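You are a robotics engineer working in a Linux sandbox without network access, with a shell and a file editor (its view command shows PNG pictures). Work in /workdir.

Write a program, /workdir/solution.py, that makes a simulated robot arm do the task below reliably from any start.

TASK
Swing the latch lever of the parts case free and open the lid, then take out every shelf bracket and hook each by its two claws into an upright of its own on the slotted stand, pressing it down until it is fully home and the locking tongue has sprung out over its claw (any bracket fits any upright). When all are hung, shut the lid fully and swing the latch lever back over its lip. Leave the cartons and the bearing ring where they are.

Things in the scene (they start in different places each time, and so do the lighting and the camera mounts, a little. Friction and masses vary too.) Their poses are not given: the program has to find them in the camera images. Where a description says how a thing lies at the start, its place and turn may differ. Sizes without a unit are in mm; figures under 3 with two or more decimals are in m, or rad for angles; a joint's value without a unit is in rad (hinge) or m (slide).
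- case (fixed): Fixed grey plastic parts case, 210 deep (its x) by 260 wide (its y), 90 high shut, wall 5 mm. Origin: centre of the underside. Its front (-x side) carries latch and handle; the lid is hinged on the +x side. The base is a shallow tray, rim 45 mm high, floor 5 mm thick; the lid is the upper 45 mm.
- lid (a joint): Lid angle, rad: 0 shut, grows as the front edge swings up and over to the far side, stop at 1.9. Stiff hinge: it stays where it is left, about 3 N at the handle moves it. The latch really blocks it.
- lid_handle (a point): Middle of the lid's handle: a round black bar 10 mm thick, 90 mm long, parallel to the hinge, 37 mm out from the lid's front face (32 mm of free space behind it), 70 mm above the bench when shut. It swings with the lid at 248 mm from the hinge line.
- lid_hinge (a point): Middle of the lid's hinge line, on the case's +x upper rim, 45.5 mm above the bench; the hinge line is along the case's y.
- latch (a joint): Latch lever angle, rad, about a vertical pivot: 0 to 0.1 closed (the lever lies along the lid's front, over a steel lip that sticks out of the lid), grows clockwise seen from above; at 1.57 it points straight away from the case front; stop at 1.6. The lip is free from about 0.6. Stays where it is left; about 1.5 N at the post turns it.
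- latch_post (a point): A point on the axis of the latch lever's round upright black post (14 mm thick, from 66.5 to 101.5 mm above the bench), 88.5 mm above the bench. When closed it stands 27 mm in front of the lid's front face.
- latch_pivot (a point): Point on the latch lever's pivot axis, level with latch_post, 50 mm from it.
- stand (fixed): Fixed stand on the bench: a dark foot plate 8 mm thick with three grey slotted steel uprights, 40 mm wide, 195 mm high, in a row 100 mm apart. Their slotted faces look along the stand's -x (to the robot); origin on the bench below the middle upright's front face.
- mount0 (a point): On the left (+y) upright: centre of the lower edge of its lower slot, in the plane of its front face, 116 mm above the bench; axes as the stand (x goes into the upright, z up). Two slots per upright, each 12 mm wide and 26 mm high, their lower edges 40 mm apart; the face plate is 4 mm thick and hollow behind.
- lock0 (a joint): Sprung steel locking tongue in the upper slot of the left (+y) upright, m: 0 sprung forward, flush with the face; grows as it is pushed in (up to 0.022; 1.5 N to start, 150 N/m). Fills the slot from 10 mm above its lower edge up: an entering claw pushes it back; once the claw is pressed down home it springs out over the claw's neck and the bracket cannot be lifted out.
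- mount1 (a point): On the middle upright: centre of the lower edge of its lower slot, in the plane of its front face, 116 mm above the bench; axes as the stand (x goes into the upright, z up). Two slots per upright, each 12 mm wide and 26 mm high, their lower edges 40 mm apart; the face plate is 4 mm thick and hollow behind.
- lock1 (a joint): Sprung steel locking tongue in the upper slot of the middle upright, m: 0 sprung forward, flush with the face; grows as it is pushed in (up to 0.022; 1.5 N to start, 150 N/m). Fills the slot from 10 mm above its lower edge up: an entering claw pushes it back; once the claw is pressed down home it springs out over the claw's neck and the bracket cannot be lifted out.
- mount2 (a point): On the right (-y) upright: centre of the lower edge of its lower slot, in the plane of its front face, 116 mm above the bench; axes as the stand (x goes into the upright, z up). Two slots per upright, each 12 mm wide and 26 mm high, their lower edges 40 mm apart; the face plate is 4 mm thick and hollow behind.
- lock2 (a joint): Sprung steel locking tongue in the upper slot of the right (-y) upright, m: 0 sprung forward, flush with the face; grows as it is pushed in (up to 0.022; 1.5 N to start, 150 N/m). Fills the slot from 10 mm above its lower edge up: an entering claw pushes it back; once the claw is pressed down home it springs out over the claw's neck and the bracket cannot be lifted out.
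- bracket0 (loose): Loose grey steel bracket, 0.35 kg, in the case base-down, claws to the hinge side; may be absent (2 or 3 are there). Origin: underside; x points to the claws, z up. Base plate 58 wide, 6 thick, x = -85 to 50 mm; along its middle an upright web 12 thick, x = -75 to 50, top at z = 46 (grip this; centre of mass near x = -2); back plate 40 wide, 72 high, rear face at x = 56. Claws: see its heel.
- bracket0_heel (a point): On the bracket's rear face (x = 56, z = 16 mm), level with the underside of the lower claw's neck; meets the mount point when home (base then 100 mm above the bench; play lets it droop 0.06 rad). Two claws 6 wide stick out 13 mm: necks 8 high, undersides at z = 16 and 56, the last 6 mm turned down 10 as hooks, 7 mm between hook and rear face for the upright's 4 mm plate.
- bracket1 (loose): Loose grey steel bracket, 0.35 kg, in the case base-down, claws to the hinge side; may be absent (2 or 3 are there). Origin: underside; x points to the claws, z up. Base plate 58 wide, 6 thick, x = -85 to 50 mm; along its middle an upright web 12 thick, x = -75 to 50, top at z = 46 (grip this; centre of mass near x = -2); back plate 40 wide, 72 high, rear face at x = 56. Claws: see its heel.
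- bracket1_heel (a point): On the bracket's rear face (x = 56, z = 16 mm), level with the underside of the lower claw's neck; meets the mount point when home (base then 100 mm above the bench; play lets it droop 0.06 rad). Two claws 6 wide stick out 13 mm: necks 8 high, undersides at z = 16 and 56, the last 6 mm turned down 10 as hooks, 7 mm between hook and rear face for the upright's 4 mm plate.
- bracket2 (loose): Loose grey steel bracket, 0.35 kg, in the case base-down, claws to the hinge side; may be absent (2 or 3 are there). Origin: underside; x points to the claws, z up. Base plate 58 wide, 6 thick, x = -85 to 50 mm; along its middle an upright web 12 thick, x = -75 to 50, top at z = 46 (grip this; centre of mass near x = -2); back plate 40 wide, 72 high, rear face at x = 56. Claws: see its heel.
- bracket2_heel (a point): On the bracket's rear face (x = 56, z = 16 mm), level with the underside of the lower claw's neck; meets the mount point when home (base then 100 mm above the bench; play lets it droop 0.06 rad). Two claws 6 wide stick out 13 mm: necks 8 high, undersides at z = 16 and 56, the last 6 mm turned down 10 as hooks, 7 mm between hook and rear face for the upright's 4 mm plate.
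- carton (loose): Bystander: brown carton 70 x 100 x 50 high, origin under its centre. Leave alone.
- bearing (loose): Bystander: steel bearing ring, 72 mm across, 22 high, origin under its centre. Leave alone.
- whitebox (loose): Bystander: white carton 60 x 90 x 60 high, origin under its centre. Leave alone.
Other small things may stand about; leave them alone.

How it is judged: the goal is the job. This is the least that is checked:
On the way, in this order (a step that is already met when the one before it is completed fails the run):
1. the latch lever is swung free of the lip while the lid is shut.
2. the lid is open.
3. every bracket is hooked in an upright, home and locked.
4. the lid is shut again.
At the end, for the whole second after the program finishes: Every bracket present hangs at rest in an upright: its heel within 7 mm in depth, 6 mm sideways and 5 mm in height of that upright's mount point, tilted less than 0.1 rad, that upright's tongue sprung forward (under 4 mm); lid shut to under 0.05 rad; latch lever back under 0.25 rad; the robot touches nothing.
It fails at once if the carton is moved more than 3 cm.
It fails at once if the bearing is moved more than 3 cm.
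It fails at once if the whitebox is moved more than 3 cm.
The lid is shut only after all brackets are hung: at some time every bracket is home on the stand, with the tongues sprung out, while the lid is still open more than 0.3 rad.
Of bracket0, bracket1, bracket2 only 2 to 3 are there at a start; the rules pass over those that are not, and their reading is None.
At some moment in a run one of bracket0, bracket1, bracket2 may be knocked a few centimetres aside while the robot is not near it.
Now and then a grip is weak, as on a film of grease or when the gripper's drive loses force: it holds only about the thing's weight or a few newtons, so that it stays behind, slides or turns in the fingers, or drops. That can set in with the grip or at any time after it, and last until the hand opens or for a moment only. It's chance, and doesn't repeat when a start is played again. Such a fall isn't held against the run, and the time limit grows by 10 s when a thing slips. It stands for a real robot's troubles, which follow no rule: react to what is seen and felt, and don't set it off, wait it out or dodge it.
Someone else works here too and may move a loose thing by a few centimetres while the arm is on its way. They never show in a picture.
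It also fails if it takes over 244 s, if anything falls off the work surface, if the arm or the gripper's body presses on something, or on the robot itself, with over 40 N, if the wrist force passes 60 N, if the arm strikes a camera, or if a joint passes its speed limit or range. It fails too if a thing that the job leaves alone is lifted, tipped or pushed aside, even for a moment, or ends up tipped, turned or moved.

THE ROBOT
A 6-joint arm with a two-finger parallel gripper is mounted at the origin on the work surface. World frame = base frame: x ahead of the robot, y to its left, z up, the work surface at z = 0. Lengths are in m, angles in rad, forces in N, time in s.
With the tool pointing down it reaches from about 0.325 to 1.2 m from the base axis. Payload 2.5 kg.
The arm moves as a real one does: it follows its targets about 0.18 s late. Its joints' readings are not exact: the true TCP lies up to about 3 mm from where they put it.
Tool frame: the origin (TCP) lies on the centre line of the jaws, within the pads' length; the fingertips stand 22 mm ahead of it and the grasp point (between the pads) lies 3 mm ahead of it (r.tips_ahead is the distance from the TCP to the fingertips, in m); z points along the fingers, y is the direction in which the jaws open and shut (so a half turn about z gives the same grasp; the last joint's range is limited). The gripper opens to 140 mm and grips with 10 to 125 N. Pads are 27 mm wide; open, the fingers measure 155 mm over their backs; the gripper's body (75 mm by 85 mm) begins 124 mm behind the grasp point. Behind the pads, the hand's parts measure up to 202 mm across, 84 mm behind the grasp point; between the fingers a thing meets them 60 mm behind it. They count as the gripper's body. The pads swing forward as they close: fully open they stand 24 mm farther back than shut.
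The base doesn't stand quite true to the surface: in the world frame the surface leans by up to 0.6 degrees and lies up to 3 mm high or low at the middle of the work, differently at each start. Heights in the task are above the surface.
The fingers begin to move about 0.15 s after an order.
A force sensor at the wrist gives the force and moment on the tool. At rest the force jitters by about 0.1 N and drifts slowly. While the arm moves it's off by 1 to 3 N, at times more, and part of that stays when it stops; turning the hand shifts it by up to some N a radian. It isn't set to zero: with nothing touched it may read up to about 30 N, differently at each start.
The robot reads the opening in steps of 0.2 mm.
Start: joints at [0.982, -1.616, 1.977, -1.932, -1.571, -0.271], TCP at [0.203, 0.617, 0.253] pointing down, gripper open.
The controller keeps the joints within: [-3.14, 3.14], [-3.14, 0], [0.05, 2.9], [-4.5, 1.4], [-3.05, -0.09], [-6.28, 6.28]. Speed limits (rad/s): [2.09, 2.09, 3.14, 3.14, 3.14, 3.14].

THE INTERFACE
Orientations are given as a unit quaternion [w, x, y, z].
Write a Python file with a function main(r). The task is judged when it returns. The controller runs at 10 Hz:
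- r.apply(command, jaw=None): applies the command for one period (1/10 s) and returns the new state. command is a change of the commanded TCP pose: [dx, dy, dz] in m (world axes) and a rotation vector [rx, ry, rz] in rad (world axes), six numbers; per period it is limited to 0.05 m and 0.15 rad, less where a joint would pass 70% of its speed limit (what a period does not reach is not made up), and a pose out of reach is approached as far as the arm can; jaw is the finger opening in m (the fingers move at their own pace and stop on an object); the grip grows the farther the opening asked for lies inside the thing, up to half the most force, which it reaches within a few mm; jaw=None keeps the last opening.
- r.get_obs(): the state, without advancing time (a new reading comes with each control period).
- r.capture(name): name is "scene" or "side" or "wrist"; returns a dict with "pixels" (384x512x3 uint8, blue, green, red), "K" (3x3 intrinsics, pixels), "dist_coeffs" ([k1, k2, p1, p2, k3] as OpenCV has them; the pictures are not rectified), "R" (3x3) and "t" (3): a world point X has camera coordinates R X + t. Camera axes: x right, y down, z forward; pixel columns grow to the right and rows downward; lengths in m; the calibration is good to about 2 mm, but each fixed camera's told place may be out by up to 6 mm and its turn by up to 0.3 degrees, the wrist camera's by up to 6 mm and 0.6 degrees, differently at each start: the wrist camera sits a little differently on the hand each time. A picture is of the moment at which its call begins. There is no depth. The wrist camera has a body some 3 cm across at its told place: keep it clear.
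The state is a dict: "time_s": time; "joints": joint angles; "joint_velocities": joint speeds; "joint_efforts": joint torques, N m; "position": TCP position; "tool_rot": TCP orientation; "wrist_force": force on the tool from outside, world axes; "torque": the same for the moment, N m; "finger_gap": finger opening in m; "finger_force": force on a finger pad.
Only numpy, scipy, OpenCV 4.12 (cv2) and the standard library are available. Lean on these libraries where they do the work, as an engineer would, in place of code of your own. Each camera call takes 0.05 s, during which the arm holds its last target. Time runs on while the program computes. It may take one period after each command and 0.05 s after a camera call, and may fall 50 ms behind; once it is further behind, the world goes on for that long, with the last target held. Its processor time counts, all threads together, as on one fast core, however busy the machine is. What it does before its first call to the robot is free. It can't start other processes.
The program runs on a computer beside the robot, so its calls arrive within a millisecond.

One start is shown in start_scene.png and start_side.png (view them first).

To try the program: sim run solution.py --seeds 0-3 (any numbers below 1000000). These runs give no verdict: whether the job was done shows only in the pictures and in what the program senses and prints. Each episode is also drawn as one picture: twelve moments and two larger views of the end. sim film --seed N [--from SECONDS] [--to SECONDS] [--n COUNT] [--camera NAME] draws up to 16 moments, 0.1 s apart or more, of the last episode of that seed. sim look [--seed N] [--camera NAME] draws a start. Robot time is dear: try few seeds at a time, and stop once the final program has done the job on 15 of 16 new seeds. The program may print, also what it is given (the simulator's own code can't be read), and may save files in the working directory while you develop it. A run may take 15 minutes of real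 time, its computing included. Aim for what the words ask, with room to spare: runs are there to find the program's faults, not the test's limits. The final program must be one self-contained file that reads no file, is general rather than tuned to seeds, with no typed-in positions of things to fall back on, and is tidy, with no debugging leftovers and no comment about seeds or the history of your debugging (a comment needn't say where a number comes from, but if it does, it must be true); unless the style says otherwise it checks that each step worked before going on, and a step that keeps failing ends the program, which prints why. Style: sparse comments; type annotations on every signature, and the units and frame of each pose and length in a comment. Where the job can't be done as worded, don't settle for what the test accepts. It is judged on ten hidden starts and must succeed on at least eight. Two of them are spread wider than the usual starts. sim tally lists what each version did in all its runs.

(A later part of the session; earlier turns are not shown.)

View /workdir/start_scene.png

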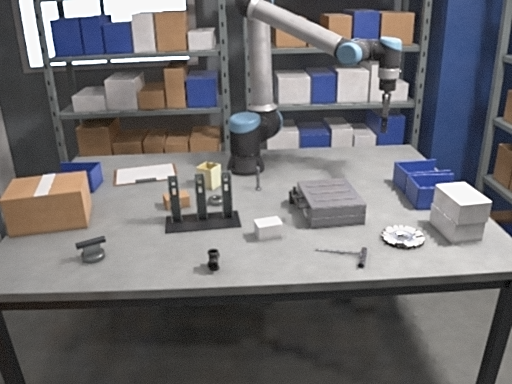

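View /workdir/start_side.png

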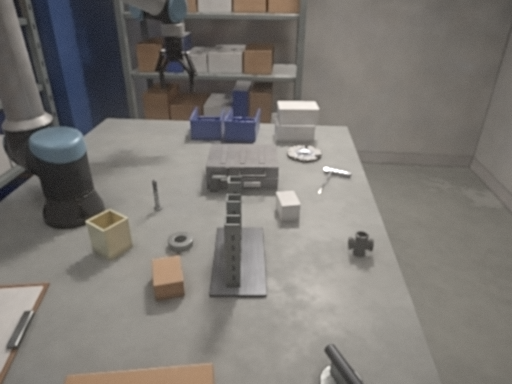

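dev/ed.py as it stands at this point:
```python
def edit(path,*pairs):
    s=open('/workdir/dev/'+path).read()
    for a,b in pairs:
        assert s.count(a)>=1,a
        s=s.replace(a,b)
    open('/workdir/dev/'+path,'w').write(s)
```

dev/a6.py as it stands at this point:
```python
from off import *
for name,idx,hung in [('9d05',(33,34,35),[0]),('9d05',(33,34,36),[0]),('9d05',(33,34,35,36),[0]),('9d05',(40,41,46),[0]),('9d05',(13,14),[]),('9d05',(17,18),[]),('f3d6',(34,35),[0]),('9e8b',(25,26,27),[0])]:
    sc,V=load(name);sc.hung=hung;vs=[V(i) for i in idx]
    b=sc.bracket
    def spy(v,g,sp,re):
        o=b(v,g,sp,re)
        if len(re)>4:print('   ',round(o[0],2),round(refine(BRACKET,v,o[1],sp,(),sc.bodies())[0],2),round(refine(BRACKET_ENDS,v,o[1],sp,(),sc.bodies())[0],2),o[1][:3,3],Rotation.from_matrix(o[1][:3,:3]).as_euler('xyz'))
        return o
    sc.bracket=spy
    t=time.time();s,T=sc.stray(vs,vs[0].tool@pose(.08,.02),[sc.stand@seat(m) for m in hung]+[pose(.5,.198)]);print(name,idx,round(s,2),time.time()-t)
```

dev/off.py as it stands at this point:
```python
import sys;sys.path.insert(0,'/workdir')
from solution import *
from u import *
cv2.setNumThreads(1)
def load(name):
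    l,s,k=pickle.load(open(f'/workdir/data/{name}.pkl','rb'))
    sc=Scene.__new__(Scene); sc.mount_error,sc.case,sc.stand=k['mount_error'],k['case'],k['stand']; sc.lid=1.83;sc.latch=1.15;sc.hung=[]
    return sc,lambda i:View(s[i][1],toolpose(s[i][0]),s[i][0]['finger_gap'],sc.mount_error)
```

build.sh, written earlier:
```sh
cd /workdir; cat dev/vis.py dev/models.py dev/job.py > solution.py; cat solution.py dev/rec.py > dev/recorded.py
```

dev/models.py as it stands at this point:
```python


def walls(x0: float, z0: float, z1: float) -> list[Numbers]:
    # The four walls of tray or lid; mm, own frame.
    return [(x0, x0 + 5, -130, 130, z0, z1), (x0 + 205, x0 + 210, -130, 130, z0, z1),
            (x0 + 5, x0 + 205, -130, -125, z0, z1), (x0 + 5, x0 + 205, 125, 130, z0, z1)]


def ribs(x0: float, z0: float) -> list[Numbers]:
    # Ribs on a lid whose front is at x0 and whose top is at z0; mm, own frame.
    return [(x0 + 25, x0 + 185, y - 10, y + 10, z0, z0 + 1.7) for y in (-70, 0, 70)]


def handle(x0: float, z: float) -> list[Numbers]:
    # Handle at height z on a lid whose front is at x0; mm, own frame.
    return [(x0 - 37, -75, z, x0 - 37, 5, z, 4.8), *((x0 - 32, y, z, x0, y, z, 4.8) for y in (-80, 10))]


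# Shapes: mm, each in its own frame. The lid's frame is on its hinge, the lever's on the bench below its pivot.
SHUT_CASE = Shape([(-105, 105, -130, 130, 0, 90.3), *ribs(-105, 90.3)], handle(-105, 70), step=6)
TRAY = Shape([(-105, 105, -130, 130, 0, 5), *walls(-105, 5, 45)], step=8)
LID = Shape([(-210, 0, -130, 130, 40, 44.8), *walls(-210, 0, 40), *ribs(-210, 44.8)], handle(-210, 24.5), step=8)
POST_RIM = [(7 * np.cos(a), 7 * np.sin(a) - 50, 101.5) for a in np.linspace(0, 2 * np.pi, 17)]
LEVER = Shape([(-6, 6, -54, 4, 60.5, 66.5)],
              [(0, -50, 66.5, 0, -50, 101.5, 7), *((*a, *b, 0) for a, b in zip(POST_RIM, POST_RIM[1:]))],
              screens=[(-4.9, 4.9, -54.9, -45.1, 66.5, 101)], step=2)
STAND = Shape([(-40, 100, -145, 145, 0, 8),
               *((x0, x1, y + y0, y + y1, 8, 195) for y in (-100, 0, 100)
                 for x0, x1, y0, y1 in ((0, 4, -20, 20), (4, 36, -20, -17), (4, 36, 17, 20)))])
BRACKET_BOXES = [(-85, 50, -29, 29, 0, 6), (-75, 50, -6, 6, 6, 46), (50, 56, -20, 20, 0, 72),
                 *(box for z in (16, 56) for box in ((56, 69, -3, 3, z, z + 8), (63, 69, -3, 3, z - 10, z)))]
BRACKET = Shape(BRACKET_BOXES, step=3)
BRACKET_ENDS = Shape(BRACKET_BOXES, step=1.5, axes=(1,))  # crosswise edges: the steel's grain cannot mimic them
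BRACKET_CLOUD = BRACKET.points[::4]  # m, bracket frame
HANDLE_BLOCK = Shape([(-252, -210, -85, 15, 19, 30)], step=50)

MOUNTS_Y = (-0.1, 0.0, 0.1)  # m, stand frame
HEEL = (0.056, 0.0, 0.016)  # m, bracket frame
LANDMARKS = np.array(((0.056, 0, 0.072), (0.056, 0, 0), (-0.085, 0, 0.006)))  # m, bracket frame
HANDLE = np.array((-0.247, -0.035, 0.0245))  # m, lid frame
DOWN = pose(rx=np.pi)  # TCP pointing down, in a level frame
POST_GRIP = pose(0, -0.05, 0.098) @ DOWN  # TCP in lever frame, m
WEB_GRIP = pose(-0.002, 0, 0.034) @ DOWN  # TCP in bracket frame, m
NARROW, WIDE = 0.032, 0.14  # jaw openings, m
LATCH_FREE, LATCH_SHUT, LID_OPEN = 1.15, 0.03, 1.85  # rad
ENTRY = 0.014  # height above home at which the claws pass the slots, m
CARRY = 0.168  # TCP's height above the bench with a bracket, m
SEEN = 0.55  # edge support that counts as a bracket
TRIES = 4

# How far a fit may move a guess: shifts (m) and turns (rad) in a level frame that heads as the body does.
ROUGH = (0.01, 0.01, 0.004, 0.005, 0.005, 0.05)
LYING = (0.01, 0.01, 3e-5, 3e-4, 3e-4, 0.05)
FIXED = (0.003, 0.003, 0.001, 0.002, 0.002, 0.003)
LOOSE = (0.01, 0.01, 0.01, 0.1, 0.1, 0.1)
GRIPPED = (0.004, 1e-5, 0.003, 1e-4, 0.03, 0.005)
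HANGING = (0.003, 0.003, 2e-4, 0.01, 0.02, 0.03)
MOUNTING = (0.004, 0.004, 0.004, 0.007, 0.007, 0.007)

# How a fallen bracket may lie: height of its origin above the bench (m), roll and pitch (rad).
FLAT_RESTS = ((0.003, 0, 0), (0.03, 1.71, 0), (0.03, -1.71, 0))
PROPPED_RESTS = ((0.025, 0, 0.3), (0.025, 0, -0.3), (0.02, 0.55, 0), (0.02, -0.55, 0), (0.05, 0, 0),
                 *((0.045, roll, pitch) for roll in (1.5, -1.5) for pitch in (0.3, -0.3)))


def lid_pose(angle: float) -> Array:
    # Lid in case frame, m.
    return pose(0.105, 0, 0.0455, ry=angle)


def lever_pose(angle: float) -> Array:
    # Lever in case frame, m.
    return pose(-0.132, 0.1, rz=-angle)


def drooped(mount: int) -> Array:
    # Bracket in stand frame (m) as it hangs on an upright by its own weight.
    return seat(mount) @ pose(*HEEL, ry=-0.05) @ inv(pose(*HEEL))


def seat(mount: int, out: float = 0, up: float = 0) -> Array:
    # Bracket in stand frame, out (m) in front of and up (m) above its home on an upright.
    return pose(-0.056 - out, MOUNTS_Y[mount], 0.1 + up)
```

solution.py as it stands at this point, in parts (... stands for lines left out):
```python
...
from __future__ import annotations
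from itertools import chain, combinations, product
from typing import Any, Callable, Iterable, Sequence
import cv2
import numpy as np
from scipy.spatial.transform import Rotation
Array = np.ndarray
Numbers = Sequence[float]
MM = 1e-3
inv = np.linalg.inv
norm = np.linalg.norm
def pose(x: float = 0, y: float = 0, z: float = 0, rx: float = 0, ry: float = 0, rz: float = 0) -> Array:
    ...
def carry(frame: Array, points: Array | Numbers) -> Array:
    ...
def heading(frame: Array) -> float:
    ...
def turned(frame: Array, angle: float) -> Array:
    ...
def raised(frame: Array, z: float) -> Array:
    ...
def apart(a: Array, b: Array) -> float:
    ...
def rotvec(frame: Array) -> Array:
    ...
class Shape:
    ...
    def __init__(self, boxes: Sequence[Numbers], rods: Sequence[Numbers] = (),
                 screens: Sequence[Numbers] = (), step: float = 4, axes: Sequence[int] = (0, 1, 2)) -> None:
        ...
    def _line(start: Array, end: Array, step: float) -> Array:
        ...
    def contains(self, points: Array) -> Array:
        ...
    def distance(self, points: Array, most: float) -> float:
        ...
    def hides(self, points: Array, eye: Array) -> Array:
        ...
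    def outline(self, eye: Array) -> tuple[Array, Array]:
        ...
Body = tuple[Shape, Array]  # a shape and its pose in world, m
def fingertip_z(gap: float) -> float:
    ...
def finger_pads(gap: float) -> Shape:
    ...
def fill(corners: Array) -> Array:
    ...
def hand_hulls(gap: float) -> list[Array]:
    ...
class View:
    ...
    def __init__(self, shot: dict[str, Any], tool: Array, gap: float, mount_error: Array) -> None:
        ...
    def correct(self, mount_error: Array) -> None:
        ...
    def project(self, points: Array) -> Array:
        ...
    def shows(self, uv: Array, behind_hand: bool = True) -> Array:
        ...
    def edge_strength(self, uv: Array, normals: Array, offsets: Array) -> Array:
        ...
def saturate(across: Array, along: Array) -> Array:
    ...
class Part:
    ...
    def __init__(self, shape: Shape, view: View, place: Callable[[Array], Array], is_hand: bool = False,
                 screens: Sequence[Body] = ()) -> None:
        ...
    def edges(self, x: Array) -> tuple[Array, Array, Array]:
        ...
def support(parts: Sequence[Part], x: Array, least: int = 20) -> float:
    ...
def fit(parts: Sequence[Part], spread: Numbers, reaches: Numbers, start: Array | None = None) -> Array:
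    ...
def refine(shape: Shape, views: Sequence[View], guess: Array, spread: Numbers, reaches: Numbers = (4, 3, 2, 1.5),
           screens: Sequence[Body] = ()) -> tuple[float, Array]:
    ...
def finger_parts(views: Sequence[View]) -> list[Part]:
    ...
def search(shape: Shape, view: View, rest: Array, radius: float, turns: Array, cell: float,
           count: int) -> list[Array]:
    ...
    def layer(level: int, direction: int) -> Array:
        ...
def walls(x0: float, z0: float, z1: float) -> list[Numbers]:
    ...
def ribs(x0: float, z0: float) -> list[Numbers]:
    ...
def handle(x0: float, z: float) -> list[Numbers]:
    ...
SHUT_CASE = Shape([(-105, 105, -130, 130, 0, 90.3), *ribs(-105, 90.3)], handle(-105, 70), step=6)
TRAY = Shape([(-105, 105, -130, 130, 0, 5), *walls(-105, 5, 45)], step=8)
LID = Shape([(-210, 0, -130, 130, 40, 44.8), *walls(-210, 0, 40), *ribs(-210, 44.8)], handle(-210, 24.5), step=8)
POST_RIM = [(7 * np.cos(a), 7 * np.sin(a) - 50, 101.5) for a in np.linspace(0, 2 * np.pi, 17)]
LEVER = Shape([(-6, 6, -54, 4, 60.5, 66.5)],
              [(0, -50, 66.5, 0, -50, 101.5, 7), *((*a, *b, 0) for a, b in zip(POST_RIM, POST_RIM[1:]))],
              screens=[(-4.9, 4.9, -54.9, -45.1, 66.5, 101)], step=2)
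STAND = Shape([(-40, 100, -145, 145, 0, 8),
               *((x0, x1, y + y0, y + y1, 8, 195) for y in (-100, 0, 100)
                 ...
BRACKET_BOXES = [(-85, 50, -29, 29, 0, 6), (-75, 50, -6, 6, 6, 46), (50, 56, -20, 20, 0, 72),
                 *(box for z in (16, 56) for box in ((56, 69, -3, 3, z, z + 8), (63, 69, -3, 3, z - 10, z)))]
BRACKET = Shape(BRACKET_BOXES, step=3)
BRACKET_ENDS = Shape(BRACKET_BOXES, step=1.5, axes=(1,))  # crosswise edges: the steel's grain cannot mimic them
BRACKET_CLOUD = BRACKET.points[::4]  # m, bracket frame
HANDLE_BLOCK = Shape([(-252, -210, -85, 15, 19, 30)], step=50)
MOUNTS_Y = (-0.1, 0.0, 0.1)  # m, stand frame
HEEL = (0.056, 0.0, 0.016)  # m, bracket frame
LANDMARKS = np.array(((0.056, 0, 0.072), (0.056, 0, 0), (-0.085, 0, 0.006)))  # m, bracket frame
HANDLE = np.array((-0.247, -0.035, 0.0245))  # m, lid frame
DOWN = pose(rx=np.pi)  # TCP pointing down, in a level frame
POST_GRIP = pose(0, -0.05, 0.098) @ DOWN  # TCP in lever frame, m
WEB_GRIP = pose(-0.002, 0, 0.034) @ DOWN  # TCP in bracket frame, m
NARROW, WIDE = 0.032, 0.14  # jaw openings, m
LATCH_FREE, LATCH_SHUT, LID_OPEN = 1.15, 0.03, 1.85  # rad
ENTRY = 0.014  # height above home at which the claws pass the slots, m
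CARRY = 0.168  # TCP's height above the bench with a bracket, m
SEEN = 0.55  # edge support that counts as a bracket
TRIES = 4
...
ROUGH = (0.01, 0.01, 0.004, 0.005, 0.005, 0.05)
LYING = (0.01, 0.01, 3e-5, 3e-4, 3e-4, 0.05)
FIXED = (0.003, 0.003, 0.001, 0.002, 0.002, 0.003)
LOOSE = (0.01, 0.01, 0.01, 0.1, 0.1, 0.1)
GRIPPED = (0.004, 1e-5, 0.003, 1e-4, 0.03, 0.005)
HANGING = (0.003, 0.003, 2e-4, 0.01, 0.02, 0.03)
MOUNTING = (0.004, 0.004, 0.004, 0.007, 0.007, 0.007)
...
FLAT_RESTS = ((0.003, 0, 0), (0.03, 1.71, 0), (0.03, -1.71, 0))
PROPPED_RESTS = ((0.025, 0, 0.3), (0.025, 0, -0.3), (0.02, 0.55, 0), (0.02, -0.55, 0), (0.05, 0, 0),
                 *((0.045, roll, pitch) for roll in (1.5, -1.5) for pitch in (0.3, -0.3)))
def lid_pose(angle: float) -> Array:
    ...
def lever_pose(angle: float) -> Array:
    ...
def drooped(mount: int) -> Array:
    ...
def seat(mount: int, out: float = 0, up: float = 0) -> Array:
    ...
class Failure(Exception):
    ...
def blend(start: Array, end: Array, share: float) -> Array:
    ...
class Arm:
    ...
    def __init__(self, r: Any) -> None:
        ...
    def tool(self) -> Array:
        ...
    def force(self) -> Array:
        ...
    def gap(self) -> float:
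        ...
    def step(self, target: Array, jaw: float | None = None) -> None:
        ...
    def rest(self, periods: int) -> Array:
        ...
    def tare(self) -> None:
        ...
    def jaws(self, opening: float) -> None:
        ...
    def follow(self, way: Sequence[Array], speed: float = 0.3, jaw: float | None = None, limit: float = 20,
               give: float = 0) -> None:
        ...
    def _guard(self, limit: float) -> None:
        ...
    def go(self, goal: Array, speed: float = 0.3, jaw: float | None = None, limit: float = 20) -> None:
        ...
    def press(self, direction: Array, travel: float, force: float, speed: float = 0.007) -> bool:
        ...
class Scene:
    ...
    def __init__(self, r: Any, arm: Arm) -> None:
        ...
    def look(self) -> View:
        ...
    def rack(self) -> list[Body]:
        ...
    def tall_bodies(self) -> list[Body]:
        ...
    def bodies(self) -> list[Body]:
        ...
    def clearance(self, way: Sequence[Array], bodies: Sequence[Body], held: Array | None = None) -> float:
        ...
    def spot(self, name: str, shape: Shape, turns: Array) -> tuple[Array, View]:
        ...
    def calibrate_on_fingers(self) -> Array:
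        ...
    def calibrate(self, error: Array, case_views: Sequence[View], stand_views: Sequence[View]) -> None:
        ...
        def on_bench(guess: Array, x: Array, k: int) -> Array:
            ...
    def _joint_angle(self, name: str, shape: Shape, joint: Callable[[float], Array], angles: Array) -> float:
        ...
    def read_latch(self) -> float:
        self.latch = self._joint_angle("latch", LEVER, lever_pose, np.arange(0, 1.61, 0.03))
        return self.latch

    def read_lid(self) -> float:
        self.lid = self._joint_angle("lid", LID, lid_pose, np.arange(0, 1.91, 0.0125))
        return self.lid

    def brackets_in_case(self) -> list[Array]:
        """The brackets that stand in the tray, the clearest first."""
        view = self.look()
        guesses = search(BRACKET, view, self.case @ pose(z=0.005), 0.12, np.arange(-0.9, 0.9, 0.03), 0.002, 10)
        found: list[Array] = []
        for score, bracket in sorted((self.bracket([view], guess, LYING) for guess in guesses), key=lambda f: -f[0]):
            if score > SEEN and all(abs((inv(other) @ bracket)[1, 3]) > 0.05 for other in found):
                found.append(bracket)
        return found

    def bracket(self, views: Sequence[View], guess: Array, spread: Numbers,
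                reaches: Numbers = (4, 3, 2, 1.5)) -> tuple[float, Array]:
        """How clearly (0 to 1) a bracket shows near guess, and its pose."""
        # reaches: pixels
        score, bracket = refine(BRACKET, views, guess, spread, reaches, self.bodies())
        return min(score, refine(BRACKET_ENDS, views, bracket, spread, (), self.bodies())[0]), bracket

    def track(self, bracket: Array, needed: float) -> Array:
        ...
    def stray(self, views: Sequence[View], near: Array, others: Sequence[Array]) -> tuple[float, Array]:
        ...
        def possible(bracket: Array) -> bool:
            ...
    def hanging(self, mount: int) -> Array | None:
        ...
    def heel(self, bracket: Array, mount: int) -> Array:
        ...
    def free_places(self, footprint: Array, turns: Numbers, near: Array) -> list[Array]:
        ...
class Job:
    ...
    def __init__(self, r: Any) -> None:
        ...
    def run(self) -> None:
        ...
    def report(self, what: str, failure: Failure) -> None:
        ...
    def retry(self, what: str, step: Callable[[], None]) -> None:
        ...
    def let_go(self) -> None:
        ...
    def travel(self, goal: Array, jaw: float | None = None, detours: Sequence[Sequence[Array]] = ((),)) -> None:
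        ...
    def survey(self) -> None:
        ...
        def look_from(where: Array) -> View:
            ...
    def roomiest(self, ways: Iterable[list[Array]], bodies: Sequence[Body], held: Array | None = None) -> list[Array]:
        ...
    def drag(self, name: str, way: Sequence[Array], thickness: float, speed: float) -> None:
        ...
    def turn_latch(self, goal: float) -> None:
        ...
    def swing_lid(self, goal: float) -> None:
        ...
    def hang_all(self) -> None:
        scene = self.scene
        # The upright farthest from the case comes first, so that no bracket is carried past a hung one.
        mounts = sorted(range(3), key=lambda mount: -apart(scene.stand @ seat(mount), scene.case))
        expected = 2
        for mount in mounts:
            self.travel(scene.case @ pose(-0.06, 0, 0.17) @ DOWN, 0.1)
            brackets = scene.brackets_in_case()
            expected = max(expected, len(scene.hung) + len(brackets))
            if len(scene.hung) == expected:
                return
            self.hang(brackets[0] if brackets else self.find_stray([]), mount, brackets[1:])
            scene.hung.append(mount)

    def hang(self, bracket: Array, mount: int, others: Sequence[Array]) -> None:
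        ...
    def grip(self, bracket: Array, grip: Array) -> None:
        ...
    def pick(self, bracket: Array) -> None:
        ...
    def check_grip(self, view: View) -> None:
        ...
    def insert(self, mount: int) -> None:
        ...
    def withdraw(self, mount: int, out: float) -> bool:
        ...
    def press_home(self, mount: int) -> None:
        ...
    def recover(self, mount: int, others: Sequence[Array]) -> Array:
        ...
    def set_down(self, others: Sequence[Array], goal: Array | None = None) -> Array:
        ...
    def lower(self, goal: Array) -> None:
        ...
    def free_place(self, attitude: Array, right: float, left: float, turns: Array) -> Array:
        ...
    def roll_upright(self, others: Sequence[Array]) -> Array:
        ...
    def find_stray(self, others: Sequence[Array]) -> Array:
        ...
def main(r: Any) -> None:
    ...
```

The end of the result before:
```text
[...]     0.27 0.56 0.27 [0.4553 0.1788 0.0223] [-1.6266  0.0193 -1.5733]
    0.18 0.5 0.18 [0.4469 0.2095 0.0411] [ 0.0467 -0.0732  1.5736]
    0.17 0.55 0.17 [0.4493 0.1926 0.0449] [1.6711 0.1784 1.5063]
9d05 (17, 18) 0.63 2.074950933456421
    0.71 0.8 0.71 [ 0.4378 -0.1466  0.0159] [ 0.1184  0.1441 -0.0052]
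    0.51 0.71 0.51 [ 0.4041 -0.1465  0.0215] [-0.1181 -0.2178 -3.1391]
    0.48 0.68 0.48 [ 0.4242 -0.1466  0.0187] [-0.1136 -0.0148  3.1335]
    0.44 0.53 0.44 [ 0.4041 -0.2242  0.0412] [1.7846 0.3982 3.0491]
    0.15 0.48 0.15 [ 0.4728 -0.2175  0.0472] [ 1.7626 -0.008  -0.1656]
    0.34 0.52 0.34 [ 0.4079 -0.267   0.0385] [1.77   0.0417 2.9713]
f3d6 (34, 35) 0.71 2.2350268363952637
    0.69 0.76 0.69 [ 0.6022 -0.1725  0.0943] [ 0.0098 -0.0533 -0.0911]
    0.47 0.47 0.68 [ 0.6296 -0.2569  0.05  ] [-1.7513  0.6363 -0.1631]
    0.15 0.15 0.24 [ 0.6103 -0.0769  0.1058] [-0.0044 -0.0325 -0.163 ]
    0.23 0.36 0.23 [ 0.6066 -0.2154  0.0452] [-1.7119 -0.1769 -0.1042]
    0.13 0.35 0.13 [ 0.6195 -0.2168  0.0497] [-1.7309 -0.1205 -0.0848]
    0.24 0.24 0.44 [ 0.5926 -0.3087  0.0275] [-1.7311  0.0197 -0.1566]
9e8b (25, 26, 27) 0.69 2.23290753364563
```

```bash
cd /workdir/dev; python3 - <<'E'
from ed import edit
edit('models.py',("BRACKET_ENDS = Shape(BRACKET_BOXES, step=1.5, axes=(1,))  # crosswise edges: the steel's grain cannot mimic them\n",
"BRACKET_ACROSS = Shape(BRACKET_BOXES, step=3, axes=(1, 2))  # edges that the steel's lengthwise grain cannot mimic\nBRACKET_ENDS = Shape(BRACKET_BOXES, step=1.5, axes=(1,))\n"),("SEEN = 0.55","SEEN = 0.6"))
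edit('job.py',("return min(score, refine(BRACKET_ENDS, views, bracket, spread, (), self.bodies())[0]), bracket","return (score + refine(BRACKET_ACROSS, views, bracket, spread, (), self.bodies())[0]) / 2, bracket"))
E
sh build.sh; python3 a6.py | awk '$1>0.5 || $1~/^[9f]/'; cat > a7.py <<'E'
from off import *
for name in sys.argv[1:]:
    sc,V=load(name)
    for line in open(f'/workdir/data/{name}.txt'):
        if 'brackets_in_case' in line:
            v=V(int(line.split()[1]))
            g=search(BRACKET, v, sc.case @ pose(z=0.005), 0.12, np.arange(-0.9, 0.9, 0.03), 0.002, 14)
            r=sorted((sc.bracket([v],a,LYING) for a in g),key=lambda f:-f[0]);out=[];f=[]
            for s,b in r:
                if any(apart(b,o)<.003 for o in f):continue
                new=all(abs((inv(o)@b)[1,3])>.05 for o in f)
                if new and s>.55:f.append(b)
                out.append(f'{s:.2f}' if new else f'({s:.2f})')
            print(name,*out[:9])
E
python3 a7.py 94ba a8b1 05f1 a98e 9e8b f3d6 9d05
```

```text
    0.75 0.75 0.5 [ 0.4773 -0.1989  0.0318] [ 1.7434 -0.0838 -0.4333]
    0.58 0.55 0.61 [ 0.4624 -0.2332  0.006 ] [ 0.072  -0.0236 -0.3806]
    0.56 0.6 0.19 [ 0.455  -0.2459  0.0314] [-1.669  -0.045  -0.4331]
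9d05 (33, 34, 35) 0.75 2.6276094913482666
    0.72 0.73 0.5 [ 0.4773 -0.1988  0.0332] [ 1.7473 -0.0673 -0.4346]
    0.55 0.49 0.64 [ 0.4541 -0.2364 -0.0177] [-0.0721  0.0573 -0.4363]
    0.53 0.54 0.16 [ 0.4553 -0.2458  0.0296] [-1.6784 -0.0431 -0.4339]
9d05 (33, 34, 36) 0.72 2.333498239517212
    0.73 0.74 0.51 [ 0.4769 -0.1992  0.0328] [ 1.7337 -0.074  -0.4295]
    0.53 0.55 0.15 [ 0.4552 -0.246   0.0312] [-1.6751 -0.0411 -0.4321]
    0.55 0.49 0.65 [ 0.4548 -0.2354 -0.0166] [-0.0431  0.0505 -0.4365]
9d05 (33, 34, 35, 36) 0.73 2.8362677097320557
    0.75 0.78 0.42 [ 0.4785 -0.1991  0.031 ] [ 1.7423 -0.0887 -0.4359]
    0.57 0.62 0.15 [ 0.4568 -0.2456  0.0305] [-1.6    -0.1033 -0.4386]
    0.52 0.61 0.23 [ 0.4572 -0.1895  0.0317] [-1.7453  0.0296  2.7136]
    0.57 0.55 0.56 [ 0.4698 -0.2361  0.003 ] [ 0.1001 -0.1118 -0.481 ]
    0.51 0.52 0.62 [ 0.4665 -0.2154 -0.0094] [-0.0485 -0.0098 -0.4414]
9d05 (40, 41, 46) 0.75 2.1771559715270996
    0.74 0.73 0.67 [0.5357 0.1193 0.0457] [-1.5696  0.3307  0.1147]
    0.54 0.59 0.46 [0.4501 0.2218 0.0245] [ 1.694  -0.1088  1.574 ]
9d05 (13, 14) 0.74 2.236640691757202
    0.65 0.69 0.63 [ 0.3813  0.4251 -0.0038] [ 0.0244 -0.017   0.0386]
9d05 (17, 18) 0.65 2.004821300506592
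    0.76 0.8 0.71 [ 0.4378 -0.1466  0.0159] [ 0.1184  0.1441 -0.0052]
    0.62 0.71 0.51 [ 0.4041 -0.1465  0.0215] [-0.1181 -0.2178 -3.1391]
    0.55 0.68 0.48 [ 0.4242 -0.1466  0.0187] [-0.1136 -0.0148  3.1335]
f3d6 (34, 35) 0.76 2.1960017681121826
    0.71 0.76 0.69 [ 0.6022 -0.1725  0.0943] [ 0.0098 -0.0533 -0.0911]
9e8b (25, 26, 27) 0.71 2.567199945449829
94ba 0.82 0.75 0.70 (0.52) (0.52) (0.48) (0.46) (0.46) (0.44)
94ba 0.77 0.71 (0.53) (0.45) (0.43) (0.36) (0.36) (0.34) (0.32)
94ba 0.71 (0.53) (0.44) (0.43) (0.37) (0.35) (0.31) (0.31) (0.31)
a8b1 0.80 0.77 0.70 (0.51) (0.45) (0.41) (0.41) (0.40) (0.40)
a8b1 0.72 0.70 (0.43) (0.42) (0.38) (0.31) (0.29) (0.27) (0.26)
05f1 0.81 0.75 0.69 (0.54) (0.53) (0.49) (0.46) (0.46) (0.42)
05f1 0.73 0.68 (0.44) (0.42) (0.36) (0.35) (0.33) (0.32) (0.32)
05f1 0.72 (0.44) (0.41) (0.37) (0.36) (0.29) (0.28) (0.27) 0.27
a98e 0.83 0.80 0.68 (0.41) (0.39) (0.38) (0.38) (0.37) (0.37)
a98e 0.81 0.67 (0.42) (0.40) (0.39) (0.39) (0.38) (0.36) (0.35)
a98e 0.82 (0.44) (0.43) (0.39) (0.38) (0.36) (0.29) 0.25 0.24
9e8b 0.79 0.79 0.76 (0.48) (0.47) (0.46) (0.45) (0.44) (0.43)
9e8b 0.79 0.75 (0.48) (0.45) (0.43) (0.42) (0.42) (0.42) (0.40)
9e8b 0.75 (0.47) (0.42) (0.42) (0.40) (0.35) (0.34) (0.29) (0.27)
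f3d6 0.83 0.77 0.74 (0.49) (0.47) (0.46) (0.45) (0.44) (0.43)
f3d6 0.77 0.74 (0.44) (0.43) (0.41) (0.37) (0.32) (0.32) (0.32)
f3d6 0.73 (0.44) (0.43) (0.41) (0.37) (0.36) (0.34) (0.34) (0.33)
9d05 0.75 0.71 (0.40) (0.36) (0.32) (0.31) (0.30) (0.30) (0.29)
9d05 0.69 (0.38) (0.37) (0.36) (0.33) (0.32) (0.32) (0.30) (0.29)
```

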